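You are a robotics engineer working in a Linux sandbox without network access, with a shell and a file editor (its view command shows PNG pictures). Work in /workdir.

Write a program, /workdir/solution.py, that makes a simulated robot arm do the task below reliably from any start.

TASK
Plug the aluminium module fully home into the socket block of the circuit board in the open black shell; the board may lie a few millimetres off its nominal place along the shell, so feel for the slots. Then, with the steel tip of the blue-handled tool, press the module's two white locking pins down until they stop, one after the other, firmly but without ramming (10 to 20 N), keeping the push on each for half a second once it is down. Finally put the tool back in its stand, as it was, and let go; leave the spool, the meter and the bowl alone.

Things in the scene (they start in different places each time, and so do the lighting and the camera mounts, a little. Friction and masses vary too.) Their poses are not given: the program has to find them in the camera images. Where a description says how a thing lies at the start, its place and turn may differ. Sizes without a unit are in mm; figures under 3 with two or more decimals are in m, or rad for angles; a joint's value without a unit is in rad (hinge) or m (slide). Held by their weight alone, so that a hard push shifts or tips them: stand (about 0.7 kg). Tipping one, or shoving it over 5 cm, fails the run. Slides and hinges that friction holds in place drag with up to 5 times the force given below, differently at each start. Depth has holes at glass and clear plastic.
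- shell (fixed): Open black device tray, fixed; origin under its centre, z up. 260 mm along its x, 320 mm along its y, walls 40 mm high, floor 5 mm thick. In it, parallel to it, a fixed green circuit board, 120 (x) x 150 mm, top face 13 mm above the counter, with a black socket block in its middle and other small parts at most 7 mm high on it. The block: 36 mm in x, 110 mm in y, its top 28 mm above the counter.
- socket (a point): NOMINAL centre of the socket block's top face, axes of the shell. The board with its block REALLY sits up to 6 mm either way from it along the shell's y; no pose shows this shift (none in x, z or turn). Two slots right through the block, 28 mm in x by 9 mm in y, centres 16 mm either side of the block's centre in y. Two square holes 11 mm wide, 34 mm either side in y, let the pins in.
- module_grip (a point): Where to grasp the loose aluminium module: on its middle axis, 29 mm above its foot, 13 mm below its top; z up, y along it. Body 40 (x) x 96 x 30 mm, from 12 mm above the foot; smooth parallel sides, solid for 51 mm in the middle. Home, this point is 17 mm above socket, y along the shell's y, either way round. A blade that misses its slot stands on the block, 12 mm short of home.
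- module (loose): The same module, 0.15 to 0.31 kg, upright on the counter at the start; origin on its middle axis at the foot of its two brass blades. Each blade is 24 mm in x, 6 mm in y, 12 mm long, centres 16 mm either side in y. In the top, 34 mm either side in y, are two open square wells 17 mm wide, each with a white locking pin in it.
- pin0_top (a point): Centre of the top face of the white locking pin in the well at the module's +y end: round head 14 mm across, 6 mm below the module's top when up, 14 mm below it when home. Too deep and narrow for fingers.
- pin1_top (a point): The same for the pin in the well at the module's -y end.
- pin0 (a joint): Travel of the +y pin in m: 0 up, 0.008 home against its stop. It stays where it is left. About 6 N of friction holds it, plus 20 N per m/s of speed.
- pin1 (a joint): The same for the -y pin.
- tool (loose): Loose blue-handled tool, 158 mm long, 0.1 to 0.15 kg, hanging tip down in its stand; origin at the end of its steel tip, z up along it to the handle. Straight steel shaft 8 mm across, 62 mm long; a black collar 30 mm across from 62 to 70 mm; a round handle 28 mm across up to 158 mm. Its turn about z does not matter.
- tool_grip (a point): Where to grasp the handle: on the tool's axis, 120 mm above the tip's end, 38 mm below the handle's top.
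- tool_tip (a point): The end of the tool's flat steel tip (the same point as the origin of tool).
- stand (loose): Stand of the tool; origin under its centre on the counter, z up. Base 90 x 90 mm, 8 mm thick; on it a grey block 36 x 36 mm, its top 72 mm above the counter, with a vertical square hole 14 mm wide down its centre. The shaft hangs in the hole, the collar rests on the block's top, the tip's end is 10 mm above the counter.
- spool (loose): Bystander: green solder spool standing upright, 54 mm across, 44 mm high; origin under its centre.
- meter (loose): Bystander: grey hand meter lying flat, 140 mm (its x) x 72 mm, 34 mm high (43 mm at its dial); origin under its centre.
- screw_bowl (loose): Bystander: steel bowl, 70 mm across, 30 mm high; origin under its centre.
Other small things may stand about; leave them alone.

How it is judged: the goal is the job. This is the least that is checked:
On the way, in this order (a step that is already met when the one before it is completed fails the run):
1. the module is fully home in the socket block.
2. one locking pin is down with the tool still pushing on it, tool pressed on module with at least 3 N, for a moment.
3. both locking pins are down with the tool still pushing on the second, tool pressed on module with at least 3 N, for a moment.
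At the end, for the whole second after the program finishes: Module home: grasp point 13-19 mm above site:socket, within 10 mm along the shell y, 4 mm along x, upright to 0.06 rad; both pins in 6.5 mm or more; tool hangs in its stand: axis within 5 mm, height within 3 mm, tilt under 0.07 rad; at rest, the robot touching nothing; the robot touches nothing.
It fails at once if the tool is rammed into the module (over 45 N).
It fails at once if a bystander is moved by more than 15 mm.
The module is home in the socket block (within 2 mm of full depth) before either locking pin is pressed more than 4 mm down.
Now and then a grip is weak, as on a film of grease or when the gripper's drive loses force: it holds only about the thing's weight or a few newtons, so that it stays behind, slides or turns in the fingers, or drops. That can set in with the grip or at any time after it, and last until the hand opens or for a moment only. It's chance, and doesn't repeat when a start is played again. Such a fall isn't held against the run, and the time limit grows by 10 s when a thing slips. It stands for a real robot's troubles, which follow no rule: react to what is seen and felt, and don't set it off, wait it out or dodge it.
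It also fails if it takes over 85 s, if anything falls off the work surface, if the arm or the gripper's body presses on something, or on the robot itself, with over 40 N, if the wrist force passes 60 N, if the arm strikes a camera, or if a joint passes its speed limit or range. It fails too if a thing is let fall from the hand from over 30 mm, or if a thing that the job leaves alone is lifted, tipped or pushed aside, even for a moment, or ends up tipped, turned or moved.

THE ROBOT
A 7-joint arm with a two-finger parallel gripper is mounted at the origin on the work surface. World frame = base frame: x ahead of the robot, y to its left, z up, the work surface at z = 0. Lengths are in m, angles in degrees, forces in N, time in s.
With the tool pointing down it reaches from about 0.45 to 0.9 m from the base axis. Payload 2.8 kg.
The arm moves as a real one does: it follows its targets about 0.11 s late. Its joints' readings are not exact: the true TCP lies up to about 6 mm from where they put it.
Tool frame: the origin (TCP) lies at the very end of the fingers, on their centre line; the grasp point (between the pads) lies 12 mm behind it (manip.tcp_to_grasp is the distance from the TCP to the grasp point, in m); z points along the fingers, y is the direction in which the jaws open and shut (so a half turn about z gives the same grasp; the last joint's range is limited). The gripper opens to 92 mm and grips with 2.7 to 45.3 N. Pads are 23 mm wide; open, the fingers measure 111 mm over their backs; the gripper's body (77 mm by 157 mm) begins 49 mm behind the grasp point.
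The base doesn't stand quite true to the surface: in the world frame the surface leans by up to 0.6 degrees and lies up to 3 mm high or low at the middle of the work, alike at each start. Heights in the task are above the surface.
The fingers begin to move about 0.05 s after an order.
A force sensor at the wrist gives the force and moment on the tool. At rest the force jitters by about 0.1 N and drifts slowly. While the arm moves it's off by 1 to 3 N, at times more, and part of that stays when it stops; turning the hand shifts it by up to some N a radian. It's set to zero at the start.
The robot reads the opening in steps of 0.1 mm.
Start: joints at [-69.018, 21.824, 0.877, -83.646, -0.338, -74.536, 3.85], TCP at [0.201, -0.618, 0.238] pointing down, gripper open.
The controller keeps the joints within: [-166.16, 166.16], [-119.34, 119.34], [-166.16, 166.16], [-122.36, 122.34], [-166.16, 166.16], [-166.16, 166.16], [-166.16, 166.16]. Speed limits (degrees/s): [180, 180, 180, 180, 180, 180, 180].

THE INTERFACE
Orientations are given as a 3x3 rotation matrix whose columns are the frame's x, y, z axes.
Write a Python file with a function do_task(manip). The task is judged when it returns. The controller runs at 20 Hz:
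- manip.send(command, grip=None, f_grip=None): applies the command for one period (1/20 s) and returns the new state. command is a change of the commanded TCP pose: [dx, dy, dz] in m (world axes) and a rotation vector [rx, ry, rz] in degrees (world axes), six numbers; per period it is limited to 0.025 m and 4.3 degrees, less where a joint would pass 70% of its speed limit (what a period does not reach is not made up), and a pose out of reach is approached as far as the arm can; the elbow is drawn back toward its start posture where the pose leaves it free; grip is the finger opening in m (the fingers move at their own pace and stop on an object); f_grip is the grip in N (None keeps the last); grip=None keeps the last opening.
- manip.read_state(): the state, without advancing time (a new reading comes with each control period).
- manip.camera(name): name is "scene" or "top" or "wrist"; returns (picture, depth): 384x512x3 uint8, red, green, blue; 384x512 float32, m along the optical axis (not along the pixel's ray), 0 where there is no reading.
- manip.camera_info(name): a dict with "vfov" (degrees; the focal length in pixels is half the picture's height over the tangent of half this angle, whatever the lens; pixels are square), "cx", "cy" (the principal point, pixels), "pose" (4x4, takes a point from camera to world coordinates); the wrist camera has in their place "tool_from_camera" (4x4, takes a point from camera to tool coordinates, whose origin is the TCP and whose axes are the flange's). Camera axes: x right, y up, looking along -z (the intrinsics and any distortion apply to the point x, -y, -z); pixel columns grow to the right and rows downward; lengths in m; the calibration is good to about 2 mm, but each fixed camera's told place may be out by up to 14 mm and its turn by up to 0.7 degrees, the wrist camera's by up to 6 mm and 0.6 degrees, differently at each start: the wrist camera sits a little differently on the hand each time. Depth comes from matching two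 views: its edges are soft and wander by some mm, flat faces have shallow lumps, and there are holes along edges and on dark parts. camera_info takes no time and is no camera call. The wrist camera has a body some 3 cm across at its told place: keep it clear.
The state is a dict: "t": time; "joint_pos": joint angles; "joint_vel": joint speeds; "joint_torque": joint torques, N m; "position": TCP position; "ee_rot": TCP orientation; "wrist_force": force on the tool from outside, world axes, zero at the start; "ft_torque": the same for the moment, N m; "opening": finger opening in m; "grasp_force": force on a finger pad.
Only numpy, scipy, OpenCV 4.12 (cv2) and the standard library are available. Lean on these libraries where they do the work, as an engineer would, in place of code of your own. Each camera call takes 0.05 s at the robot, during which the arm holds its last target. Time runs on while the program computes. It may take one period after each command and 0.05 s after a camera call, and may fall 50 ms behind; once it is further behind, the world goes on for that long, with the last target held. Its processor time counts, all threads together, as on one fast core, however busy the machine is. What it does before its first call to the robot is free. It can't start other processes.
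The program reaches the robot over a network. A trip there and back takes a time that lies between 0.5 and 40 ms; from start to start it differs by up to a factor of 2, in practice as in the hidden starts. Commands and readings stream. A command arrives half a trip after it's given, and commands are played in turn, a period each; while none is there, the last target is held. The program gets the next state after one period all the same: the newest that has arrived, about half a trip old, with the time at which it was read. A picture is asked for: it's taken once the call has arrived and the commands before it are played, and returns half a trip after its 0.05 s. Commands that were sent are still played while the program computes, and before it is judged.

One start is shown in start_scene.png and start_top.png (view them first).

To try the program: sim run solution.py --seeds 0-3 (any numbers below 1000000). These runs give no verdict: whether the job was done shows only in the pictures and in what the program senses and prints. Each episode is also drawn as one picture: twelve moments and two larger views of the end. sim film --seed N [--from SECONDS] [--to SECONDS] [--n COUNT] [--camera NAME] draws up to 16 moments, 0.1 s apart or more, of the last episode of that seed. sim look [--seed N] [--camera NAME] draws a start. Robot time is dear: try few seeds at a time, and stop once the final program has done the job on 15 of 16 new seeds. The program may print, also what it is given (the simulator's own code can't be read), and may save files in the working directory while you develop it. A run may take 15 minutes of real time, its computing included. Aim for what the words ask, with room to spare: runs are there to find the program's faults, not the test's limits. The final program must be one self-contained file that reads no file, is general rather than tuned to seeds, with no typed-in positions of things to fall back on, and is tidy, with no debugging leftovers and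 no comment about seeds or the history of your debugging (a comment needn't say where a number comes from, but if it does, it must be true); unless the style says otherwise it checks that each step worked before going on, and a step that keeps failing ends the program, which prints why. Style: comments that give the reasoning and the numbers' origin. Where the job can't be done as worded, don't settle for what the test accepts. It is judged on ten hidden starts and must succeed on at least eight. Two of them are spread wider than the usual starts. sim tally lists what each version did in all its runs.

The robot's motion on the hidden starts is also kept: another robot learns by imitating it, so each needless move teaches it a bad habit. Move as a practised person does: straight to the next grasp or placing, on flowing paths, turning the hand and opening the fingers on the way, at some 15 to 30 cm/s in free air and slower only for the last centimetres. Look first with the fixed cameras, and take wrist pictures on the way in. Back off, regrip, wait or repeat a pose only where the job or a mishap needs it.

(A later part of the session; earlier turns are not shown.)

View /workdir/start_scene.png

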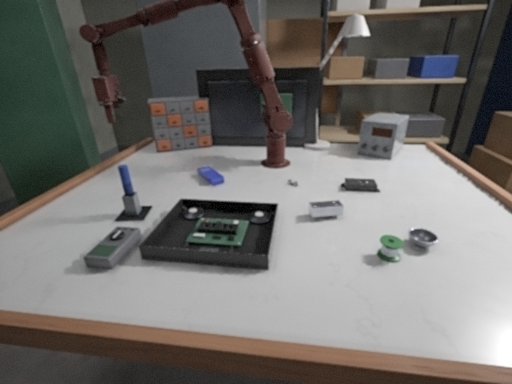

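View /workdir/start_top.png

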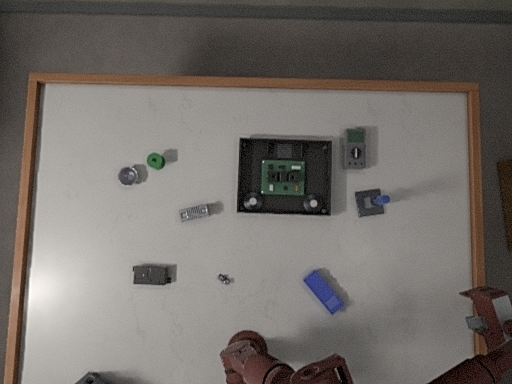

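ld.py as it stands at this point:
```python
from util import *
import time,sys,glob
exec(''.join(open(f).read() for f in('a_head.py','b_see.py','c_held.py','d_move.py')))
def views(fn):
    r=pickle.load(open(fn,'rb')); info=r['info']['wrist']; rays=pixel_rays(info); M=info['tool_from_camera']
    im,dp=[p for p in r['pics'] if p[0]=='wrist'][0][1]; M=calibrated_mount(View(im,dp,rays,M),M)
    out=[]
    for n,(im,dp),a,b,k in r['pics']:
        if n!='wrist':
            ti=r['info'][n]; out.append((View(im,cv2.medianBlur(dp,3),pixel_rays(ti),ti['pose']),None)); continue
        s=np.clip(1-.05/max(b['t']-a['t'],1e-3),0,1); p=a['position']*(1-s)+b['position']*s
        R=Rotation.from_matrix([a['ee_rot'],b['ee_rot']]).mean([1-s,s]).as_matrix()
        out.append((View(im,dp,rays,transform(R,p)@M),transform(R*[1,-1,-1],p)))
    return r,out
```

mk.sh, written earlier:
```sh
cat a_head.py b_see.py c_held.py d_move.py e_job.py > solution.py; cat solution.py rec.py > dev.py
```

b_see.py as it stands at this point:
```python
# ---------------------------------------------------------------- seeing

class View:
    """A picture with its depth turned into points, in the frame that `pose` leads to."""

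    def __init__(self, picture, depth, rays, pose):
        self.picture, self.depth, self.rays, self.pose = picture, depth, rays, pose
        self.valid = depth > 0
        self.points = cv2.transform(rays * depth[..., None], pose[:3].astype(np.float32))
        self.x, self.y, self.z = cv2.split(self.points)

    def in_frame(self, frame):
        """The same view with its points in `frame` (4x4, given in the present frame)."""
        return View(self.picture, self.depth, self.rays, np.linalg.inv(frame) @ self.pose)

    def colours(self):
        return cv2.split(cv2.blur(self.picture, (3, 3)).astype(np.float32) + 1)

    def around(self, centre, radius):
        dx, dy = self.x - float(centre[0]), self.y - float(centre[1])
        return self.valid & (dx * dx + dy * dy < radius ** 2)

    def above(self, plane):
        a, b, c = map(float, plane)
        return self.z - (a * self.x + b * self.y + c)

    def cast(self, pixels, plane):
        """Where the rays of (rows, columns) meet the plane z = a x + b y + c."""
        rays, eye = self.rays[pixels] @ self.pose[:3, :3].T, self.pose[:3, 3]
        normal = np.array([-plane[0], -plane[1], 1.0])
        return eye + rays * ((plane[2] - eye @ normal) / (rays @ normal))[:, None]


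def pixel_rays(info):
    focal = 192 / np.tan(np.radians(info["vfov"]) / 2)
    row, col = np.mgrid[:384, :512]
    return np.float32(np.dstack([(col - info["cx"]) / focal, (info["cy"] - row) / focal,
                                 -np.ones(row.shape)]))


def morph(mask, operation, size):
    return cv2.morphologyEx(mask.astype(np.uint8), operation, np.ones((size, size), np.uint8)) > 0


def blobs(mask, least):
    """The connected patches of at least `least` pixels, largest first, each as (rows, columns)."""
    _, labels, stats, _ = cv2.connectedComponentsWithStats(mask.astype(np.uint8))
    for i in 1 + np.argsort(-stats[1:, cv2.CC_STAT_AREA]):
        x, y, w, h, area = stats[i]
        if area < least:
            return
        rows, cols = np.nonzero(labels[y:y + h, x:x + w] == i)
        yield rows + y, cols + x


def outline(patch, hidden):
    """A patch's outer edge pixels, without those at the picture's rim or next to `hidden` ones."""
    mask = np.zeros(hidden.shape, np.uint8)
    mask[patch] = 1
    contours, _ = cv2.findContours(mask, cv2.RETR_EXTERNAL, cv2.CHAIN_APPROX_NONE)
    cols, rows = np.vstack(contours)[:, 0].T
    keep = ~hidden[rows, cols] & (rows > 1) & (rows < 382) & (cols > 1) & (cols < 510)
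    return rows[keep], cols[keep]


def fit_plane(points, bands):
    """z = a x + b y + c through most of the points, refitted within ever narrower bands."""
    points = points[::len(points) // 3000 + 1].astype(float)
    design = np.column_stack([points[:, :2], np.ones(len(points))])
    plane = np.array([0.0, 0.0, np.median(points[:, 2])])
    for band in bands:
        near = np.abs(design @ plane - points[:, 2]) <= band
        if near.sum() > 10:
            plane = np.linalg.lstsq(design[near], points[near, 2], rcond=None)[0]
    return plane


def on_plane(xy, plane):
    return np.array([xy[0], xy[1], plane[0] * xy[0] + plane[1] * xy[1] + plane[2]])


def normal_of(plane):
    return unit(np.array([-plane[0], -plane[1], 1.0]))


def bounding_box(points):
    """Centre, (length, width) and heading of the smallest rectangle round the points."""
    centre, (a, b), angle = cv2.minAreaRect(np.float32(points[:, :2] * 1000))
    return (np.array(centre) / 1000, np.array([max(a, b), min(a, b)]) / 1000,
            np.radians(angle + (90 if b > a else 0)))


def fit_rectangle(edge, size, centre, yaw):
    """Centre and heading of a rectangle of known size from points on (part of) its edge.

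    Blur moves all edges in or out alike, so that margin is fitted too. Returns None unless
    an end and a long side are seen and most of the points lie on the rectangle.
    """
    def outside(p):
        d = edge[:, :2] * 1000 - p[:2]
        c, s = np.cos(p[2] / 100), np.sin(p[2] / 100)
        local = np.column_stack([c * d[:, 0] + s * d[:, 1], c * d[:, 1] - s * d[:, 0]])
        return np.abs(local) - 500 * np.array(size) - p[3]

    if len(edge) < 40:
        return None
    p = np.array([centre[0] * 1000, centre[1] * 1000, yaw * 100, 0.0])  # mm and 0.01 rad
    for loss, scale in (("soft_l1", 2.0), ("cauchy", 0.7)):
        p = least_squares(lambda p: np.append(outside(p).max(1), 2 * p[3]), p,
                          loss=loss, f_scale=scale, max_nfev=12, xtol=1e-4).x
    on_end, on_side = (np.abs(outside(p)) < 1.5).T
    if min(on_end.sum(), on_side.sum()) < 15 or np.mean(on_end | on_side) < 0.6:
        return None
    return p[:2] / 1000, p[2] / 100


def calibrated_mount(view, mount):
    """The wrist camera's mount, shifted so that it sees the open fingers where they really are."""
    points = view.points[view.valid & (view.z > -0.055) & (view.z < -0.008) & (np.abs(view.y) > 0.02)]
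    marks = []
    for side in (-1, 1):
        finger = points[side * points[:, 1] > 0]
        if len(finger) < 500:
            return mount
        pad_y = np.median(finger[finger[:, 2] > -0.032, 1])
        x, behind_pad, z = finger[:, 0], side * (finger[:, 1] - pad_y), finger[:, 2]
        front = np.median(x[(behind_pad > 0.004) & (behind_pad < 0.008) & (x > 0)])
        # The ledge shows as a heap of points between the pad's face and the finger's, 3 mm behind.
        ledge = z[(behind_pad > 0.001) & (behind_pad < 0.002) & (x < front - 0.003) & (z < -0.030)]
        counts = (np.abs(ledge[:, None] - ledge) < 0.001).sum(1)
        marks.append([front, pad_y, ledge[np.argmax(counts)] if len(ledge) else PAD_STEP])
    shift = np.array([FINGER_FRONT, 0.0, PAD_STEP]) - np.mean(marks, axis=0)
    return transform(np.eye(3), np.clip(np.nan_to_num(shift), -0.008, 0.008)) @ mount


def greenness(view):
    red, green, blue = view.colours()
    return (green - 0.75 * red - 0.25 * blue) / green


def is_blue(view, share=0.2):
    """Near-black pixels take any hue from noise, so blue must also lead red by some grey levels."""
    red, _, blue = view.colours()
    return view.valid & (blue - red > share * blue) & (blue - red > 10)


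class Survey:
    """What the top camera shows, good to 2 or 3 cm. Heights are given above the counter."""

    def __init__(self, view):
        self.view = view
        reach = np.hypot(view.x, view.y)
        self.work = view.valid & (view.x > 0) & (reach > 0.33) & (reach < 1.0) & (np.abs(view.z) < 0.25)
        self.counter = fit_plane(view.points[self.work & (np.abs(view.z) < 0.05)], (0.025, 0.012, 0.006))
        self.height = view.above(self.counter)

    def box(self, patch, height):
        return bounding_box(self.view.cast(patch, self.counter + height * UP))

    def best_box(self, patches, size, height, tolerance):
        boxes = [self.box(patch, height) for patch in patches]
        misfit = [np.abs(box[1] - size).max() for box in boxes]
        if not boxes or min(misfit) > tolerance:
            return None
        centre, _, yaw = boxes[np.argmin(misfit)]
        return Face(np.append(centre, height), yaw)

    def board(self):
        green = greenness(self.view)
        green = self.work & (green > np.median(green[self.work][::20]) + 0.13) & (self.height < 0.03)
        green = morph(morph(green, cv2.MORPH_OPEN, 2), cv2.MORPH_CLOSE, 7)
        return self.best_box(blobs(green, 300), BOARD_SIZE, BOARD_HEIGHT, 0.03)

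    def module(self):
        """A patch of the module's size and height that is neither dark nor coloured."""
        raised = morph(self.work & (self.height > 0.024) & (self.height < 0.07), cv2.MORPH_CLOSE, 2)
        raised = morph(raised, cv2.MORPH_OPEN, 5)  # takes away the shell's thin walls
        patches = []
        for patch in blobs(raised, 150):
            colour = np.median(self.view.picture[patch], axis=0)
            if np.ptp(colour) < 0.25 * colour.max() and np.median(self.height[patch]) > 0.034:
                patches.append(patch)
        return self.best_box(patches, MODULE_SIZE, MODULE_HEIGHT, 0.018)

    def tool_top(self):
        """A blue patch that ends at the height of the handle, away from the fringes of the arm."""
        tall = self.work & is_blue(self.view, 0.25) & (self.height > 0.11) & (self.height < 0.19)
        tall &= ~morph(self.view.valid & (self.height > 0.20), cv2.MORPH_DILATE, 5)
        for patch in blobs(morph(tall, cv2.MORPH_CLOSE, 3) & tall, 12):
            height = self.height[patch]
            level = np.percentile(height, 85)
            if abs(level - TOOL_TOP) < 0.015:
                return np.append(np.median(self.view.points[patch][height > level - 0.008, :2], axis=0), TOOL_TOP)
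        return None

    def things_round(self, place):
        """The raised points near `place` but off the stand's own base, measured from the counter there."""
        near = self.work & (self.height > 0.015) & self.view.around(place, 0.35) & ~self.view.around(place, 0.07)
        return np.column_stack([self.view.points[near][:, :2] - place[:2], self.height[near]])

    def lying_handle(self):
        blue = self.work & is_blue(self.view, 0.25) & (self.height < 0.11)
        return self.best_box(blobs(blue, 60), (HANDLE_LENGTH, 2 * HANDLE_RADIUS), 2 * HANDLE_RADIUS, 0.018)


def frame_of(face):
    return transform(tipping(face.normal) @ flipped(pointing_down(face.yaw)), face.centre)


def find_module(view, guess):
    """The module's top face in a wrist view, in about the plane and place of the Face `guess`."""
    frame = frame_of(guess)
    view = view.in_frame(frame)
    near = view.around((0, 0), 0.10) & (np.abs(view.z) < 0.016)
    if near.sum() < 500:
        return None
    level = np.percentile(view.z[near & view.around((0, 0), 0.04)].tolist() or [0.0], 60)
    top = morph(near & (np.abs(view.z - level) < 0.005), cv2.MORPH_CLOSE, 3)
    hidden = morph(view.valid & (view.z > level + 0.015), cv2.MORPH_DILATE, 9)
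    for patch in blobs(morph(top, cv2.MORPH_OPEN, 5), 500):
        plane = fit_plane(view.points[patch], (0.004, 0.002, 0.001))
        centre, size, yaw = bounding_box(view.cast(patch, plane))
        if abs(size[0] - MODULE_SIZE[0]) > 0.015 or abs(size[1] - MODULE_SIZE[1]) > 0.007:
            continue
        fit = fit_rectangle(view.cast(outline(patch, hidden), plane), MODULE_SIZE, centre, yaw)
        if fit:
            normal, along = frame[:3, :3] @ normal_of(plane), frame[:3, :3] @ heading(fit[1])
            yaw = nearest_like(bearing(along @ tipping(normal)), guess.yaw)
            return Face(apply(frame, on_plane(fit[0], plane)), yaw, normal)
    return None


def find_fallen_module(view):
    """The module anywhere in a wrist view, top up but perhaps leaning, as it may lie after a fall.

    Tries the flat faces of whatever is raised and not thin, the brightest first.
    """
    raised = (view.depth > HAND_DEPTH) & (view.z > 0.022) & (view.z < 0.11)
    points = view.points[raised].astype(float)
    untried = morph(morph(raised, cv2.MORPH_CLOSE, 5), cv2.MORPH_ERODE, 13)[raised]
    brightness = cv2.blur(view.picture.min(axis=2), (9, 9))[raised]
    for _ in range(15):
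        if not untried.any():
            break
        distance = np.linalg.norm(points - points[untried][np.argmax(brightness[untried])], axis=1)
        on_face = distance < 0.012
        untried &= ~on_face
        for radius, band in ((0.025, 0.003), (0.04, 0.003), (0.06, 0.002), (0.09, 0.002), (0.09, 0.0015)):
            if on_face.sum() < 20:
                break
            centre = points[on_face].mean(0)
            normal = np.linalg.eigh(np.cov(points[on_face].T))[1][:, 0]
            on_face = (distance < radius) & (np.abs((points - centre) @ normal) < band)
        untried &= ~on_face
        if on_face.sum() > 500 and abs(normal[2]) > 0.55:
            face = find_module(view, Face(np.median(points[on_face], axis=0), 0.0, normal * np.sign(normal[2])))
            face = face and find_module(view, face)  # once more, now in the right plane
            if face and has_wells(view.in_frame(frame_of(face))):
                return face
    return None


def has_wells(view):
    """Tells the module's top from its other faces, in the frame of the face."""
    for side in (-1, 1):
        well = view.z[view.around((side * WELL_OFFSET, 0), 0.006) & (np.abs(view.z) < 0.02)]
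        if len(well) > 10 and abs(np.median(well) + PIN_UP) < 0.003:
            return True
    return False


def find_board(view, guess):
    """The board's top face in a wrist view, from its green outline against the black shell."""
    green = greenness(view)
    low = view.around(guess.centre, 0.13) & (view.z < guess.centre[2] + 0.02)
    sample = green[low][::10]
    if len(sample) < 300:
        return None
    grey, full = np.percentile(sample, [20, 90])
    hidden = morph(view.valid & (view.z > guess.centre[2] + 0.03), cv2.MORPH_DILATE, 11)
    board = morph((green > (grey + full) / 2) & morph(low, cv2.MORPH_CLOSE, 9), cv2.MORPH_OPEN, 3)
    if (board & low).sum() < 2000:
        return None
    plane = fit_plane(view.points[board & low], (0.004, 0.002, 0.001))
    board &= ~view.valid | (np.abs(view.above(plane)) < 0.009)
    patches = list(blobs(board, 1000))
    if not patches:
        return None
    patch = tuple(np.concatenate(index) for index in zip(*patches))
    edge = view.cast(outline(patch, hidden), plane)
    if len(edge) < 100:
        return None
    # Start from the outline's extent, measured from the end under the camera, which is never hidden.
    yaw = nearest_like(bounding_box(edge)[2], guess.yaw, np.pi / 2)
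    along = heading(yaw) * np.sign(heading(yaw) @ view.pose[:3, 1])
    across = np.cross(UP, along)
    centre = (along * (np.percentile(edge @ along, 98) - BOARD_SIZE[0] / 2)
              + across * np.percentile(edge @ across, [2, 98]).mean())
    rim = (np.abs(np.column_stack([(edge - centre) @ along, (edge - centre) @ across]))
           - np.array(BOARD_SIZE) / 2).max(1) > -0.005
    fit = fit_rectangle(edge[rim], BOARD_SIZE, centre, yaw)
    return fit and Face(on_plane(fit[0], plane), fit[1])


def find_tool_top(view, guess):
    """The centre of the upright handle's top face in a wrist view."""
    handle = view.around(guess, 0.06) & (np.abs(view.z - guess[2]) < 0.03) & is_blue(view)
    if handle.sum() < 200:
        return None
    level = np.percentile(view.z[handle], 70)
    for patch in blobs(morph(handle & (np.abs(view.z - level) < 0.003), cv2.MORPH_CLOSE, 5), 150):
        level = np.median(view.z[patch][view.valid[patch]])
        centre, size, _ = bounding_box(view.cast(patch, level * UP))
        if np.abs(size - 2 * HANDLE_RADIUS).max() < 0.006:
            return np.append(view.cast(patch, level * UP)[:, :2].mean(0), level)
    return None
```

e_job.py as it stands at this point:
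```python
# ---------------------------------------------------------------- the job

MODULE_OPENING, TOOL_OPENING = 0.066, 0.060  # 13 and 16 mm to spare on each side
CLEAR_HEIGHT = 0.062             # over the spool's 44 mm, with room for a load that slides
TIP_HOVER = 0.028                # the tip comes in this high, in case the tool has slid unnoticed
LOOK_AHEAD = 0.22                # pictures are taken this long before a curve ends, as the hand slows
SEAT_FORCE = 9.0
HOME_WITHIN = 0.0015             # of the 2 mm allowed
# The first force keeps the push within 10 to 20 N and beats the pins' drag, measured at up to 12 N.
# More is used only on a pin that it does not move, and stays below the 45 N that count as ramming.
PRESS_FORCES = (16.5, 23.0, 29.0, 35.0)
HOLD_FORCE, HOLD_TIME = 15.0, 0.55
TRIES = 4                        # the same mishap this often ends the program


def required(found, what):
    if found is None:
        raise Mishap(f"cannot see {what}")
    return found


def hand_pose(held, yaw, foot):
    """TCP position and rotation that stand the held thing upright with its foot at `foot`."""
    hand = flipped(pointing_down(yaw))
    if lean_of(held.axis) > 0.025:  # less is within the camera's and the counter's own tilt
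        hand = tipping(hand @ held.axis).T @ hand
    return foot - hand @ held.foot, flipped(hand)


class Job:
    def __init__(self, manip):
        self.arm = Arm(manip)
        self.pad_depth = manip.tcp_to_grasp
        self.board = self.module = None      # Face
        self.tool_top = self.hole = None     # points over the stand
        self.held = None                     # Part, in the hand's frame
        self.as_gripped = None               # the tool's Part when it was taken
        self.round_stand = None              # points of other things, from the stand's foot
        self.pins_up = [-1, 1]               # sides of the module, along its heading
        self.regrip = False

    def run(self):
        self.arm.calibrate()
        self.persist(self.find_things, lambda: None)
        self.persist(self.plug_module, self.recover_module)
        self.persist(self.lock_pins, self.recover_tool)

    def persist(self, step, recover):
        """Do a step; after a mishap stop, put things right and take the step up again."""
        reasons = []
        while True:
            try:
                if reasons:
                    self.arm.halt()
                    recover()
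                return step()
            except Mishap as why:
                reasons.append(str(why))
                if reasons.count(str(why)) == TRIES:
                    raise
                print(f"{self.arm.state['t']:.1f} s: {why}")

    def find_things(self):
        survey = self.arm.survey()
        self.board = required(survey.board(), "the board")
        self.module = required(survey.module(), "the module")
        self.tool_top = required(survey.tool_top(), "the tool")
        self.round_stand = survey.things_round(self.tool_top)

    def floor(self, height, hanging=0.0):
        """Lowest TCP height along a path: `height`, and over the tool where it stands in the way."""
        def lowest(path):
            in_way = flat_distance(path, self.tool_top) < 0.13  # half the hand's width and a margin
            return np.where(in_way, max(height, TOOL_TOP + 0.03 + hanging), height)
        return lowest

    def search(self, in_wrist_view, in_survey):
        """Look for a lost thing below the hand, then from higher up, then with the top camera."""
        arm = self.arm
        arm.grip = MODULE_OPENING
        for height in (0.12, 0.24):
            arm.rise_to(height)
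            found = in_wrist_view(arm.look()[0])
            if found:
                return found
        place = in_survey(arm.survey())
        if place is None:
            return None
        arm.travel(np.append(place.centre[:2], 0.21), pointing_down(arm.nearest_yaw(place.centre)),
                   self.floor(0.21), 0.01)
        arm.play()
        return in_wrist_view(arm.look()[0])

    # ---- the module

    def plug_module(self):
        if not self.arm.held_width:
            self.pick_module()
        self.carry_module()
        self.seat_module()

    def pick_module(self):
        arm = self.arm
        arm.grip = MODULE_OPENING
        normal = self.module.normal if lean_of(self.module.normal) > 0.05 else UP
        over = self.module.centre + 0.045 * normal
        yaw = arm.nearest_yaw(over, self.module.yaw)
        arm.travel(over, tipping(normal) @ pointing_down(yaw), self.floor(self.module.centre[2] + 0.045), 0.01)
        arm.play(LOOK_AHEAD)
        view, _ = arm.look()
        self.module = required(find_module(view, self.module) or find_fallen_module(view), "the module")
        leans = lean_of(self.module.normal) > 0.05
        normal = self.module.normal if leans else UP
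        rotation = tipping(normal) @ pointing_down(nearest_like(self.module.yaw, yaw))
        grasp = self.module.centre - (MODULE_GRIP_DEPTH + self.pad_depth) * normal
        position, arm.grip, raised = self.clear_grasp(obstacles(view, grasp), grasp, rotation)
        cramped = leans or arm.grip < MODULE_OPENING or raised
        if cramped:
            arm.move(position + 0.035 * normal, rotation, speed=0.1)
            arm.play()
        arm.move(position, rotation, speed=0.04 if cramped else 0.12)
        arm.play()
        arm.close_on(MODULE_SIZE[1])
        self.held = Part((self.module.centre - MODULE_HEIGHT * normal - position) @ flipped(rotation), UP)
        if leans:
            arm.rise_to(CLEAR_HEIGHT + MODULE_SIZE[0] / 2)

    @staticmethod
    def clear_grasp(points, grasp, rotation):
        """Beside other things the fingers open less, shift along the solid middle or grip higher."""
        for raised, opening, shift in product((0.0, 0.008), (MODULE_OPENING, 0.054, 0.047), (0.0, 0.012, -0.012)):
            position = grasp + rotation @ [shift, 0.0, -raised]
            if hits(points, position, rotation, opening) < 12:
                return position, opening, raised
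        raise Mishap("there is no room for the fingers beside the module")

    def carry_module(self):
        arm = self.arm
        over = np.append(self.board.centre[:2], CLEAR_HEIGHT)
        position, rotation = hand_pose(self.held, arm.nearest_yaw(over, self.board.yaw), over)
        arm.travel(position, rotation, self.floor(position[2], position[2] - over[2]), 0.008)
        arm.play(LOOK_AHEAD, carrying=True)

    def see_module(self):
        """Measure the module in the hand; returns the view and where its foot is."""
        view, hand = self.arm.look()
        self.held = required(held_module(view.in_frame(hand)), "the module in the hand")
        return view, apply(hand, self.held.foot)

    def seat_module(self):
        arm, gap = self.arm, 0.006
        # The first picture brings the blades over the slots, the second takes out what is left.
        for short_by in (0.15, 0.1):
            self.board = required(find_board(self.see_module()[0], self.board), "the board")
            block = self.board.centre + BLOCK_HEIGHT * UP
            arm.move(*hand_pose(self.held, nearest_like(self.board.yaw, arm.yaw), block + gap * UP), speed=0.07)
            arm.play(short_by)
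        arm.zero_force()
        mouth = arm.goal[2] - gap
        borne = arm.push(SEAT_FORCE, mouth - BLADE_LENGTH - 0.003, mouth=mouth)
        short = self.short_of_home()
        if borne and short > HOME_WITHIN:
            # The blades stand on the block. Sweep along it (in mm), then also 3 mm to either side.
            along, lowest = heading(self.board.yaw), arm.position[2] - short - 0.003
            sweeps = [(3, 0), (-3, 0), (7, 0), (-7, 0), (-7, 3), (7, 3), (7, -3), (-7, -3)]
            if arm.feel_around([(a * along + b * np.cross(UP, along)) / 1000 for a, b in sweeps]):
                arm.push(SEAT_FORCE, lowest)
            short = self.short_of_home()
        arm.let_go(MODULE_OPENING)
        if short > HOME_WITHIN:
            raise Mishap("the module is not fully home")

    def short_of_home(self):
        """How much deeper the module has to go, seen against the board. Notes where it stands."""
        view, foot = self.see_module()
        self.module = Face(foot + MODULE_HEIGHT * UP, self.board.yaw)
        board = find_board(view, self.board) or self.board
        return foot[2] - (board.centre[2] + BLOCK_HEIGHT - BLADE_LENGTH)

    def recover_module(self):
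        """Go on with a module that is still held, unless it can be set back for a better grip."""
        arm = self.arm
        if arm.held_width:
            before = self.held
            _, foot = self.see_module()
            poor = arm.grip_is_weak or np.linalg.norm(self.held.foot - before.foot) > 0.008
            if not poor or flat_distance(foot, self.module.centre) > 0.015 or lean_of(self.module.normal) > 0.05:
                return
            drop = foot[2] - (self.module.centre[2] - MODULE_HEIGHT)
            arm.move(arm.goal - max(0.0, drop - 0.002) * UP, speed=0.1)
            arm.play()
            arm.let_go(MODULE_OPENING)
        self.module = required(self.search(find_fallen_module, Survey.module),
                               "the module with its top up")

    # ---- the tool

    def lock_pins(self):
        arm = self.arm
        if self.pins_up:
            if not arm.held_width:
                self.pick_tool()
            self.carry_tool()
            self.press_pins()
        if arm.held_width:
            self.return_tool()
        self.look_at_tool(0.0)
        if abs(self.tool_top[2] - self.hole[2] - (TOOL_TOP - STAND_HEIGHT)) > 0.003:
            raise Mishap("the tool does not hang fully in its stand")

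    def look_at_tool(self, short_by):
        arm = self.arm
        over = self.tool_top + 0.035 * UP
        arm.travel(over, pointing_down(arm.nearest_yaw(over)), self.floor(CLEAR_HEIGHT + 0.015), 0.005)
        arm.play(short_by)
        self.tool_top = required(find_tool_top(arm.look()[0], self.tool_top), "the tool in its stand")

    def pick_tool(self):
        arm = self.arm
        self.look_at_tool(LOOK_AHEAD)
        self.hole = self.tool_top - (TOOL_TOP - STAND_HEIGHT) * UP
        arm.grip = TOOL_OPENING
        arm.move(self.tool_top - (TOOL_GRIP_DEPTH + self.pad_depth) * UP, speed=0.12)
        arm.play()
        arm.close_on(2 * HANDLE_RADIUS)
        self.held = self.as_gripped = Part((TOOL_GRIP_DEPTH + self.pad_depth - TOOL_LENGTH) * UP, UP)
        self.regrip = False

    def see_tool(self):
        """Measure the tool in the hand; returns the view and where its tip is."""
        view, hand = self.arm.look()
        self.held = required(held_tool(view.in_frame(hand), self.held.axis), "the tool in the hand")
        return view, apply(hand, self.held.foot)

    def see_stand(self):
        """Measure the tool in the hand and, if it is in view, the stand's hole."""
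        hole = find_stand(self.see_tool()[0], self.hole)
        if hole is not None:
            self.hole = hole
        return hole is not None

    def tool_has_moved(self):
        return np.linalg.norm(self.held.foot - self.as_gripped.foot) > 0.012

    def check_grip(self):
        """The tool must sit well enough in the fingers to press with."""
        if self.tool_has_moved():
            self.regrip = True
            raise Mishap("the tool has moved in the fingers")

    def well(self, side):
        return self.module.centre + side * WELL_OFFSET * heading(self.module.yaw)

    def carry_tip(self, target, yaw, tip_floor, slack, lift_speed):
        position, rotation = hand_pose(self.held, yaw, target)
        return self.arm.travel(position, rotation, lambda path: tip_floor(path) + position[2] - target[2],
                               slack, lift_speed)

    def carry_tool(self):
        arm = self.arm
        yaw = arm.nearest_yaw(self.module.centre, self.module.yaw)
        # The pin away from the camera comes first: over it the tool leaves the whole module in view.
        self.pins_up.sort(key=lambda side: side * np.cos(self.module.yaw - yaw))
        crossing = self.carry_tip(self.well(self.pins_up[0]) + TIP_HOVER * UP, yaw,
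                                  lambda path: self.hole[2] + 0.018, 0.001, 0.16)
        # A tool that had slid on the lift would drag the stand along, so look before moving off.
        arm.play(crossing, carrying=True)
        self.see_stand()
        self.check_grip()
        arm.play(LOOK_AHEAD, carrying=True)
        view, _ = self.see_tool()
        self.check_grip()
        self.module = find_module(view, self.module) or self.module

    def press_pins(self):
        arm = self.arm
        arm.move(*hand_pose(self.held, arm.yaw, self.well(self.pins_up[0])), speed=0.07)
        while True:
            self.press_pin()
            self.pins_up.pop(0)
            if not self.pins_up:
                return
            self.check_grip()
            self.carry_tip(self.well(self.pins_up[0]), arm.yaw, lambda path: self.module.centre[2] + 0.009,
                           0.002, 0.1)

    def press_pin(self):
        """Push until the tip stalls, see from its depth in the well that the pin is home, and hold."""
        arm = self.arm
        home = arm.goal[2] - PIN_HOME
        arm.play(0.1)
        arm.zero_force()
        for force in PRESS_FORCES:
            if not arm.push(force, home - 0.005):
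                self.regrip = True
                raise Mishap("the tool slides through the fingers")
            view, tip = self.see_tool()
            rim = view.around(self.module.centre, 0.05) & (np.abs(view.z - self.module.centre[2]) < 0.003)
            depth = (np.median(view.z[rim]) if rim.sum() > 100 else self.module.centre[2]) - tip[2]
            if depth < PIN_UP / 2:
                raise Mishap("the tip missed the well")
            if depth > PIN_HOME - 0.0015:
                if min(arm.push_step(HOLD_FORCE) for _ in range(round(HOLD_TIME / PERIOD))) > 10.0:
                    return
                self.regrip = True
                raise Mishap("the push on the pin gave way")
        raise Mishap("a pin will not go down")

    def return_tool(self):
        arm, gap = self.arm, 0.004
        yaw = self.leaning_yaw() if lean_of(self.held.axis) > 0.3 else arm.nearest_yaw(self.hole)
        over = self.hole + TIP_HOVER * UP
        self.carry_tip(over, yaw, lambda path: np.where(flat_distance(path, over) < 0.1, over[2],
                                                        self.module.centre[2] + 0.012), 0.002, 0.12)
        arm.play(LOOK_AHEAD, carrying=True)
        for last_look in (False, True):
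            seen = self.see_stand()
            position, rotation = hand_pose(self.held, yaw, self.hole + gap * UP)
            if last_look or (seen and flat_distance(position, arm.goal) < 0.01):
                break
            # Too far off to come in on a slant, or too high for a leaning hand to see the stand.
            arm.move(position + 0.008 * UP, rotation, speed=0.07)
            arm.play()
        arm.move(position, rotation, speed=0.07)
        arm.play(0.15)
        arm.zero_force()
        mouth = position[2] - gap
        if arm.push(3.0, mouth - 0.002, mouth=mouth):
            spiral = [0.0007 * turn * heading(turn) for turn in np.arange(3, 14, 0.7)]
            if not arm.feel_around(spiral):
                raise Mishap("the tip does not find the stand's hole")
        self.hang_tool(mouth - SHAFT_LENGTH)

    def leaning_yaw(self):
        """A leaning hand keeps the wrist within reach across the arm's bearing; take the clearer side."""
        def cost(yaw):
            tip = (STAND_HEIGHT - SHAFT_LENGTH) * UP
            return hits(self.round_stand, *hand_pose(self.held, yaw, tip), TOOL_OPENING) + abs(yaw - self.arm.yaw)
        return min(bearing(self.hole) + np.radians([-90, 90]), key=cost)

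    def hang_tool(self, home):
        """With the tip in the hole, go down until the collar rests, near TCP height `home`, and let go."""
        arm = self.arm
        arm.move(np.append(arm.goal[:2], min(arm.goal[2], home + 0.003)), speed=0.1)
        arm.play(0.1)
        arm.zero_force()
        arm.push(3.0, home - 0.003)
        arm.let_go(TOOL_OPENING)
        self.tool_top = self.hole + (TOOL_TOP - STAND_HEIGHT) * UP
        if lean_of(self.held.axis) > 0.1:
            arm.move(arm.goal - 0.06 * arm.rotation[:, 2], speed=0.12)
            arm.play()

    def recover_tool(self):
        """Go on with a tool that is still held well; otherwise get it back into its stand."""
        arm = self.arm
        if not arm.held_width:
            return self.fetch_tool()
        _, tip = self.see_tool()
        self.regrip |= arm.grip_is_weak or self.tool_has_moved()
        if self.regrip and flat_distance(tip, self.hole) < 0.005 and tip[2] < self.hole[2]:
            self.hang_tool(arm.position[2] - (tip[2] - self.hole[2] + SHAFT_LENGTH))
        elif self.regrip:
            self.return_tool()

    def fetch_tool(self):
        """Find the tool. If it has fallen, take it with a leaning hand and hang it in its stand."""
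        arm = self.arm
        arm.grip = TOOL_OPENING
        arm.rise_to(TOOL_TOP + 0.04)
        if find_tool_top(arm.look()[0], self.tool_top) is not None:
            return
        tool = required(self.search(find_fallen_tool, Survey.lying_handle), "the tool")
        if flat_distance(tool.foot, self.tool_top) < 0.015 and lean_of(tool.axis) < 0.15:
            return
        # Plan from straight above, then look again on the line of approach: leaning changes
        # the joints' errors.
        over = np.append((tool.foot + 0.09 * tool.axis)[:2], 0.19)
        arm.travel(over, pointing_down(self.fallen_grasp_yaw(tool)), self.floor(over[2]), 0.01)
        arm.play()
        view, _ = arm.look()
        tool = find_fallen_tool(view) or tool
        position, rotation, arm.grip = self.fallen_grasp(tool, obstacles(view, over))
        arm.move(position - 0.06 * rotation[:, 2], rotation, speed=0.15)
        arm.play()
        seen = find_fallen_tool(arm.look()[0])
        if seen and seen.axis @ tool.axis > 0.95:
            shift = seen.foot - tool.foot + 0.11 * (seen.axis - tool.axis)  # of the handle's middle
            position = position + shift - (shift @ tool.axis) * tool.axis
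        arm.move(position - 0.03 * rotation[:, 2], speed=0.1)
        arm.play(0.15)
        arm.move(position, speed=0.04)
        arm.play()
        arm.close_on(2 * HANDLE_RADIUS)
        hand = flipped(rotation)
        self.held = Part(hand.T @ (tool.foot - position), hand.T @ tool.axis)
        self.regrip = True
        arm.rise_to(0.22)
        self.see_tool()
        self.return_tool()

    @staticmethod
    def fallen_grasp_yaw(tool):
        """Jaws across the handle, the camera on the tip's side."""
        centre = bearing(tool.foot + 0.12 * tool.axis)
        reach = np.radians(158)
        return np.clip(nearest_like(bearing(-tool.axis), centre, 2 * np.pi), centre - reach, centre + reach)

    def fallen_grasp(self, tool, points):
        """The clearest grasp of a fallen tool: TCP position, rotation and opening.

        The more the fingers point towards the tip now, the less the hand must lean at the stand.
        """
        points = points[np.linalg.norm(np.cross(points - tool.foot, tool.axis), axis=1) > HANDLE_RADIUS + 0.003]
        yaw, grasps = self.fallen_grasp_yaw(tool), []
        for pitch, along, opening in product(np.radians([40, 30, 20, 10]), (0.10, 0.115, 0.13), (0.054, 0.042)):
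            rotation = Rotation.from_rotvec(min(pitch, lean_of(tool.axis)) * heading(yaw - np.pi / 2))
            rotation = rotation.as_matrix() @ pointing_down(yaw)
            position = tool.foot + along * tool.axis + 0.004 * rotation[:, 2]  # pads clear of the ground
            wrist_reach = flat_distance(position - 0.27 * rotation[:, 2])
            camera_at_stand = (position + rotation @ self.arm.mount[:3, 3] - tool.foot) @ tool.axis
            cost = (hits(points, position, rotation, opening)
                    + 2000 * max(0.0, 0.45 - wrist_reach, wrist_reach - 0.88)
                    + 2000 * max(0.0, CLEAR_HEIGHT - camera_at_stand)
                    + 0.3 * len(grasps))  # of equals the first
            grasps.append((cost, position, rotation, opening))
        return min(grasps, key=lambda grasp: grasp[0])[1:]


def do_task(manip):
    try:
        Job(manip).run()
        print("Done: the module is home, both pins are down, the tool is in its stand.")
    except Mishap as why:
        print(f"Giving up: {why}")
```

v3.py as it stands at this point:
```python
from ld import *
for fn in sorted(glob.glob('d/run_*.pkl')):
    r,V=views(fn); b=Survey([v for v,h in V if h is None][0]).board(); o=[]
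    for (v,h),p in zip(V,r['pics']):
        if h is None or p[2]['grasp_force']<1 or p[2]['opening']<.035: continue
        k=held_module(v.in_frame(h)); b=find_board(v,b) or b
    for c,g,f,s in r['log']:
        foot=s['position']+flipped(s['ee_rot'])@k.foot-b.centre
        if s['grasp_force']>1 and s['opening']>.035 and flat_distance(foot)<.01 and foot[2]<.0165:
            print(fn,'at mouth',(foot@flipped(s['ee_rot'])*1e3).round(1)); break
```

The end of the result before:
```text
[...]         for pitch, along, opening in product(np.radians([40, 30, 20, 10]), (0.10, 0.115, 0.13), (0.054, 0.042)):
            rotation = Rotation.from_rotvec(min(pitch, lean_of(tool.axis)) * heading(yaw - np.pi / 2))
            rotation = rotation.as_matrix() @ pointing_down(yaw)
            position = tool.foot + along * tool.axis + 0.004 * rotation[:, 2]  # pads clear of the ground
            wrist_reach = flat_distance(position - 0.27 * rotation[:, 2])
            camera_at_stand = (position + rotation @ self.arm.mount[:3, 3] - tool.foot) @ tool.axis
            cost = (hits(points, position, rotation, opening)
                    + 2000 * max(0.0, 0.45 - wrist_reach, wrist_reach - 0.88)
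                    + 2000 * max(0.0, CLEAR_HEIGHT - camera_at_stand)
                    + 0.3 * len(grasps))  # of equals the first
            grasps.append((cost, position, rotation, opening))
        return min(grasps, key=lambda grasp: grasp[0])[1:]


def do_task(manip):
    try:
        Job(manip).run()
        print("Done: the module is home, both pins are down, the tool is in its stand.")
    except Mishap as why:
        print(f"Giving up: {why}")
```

```bash
cd /workdir; python3 - <<'E'
s=open('b_see.py').read()
s=s.replace("A patch of the module's size and height that is neither dark nor coloured.","A patch of the module's size and height that is not coloured.")
s=s.replace("(reach > 0.33)","(reach > 0.25)")
s=s.replace('''    near = view.around((0, 0), 0.10) & (np.abs(view.z) < 0.016)
    if near.sum() < 500:
        return None
    level = np.percentile(view.z[near & view.around((0, 0), 0.04)].tolist() or [0.0], 60)
''','''    near = view.around((0, 0), 0.10) & (np.abs(view.z) < 0.016)
    middle = near & view.around((0, 0), 0.045)
    if middle.sum() < 200:
        return None
    level = np.percentile(view.z[middle], 60)
''')
s=s.replace("        centre, size, _ = bounding_box(view.cast(patch, level * UP))\n        if np.abs(size - 2 * HANDLE_RADIUS).max() < 0.006:\n            return np.append(view.cast(patch, level * UP)[:, :2].mean(0), level)",
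"        disc = view.cast(patch, level * UP)\n        if np.abs(bounding_box(disc)[1] - 2 * HANDLE_RADIUS).max() < 0.006:\n            return disc.mean(0)")
s=s.replace('''    def box(self, patch, height):
        return bounding_box(self.view.cast(patch, self.counter + height * UP))

    def best_box(self, patches, size, height, tolerance):
        boxes = [self.box(patch, height) for patch in patches]
''','''    def best_box(self, patches, size, height, tolerance):
        """The patch that, taken to lie at `height`, comes nearest to `size`."""
        boxes = [bounding_box(self.view.cast(patch, self.counter + height * UP)) for patch in patches]
''')
open('b_see.py','w').write(s)
s=open('e_job.py').read()
s=s.replace('''    def tool_has_moved(self):
        return np.linalg.norm(self.held.foot - self.as_gripped.foot) > 0.012

    def check_grip(self):
        """The tool must sit well enough in the fingers to press with."""
        if self.tool_has_moved():
            self.regrip = True
            raise Mishap("the tool has moved in the fingers")
''','''    def poorly_held(self):
        return self.arm.grip_is_weak or np.linalg.norm(self.held.foot - self.as_gripped.foot) > TIP_SLIP

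    def check_grip(self):
        if self.poorly_held():
            self.regrip = True
            raise Mishap("the tool is not held well enough to press with")
''').replace("self.regrip |= arm.grip_is_weak or self.tool_has_moved()","self.regrip |= self.poorly_held()")
s=s.replace("LOOK_AHEAD =","TIP_SLIP, TIP_CLEARANCE = 0.012, 0.018  # slip that is put up with; height at which the stand is left\nLOOK_AHEAD =").replace("self.hole[2] + 0.018","self.hole[2] + TIP_CLEARANCE")
s=s.replace("SEAT_FORCE = 9.0","SEAT_FORCE = 9.0                 # three times the heaviest module's weight")
s=s.replace("        self.regrip = False\n\n    def run","        self.regrip = False                  # the tool has to go back to its stand for a new grip\n\n    def run")
s=s.replace("wrist_reach = flat_distance(position - 0.27 * rotation[:, 2])","wrist_reach = flat_distance(position - 0.27 * rotation[:, 2])  # the wrist is roughly this far back")
s=s.replace("+ 0.3 * len(grasps))  # of equals the first","+ 0.3 * len(grasps))  # among equals, the earlier one")
s=s.replace("            spiral = [","            # The tip stands on the block: spiral outwards, 4.4 mm a turn for the hole's 6 mm of play.\n            spiral = [")
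s=s.replace('''        self.module = required(self.search(find_fallen_module, Survey.module),
                               "the module with its top up")''','''        # A module on its side cannot be set up with one grip: it is longer than the jaws open.
        self.module = required(self.search(find_fallen_module, Survey.module), "the module with its top up")''')
open('e_job.py','w').write(s)
E
sh mk.sh; cat > v3.py <<'E'
from ld import *
for fn in sorted(glob.glob('d/run_*.pkl')):
    r,V=views(fn); o=[]; s=Survey([v for v,h in V if h is None][0]); b=s.board()
    for (v,h),p in zip(V,r['pics']):
        if h is None or p[2]['grasp_force']<1 or p[2]['wrist_force'][2]<3: continue
        if p[2]['opening']>.035:
            b=find_board(v,b); f=apply(h,held_module(v.in_frame(h)).foot); o.append(round((f[2]-b.centre[2]-.003)*1e3,1).item()); c=f+.042*UP
        else:
            rim=v.around(c,.05)&(abs(v.z-c[2])<.003); o.append(round((np.median(v.z[rim])-apply(h,held_tool(v.in_frame(h),UP).foot)[2])*1e3,1).item())
    print(fn,'short, depths',o)
n=0
for fn in glob.glob('d/top_*.pkl'):
    im,dp,pose,info=pickle.load(open(fn,'rb')); s=Survey(View(im,dp,pixel_rays(info),pose)); n+= s.board() is not None and s.module() is not None and s.tool_top() is not None and s.lying_handle() is None
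print(n)
E
python3 v3.py
```

```text
d/run_412575.pkl short, depths [0.7, 14.6, 14.2]
d/run_416940.pkl short, depths [0.5, 14.8, 14.5]
d/run_429910.pkl short, depths [0.7, 14.6, 14.3]
d/run_438033.pkl short, depths [0.7, 14.5, 14.3]
d/run_438329.pkl short, depths [0.7, 14.7, 14.2]
d/run_440544.pkl short, depths [0.6, 14.7, 14.3]
40
```

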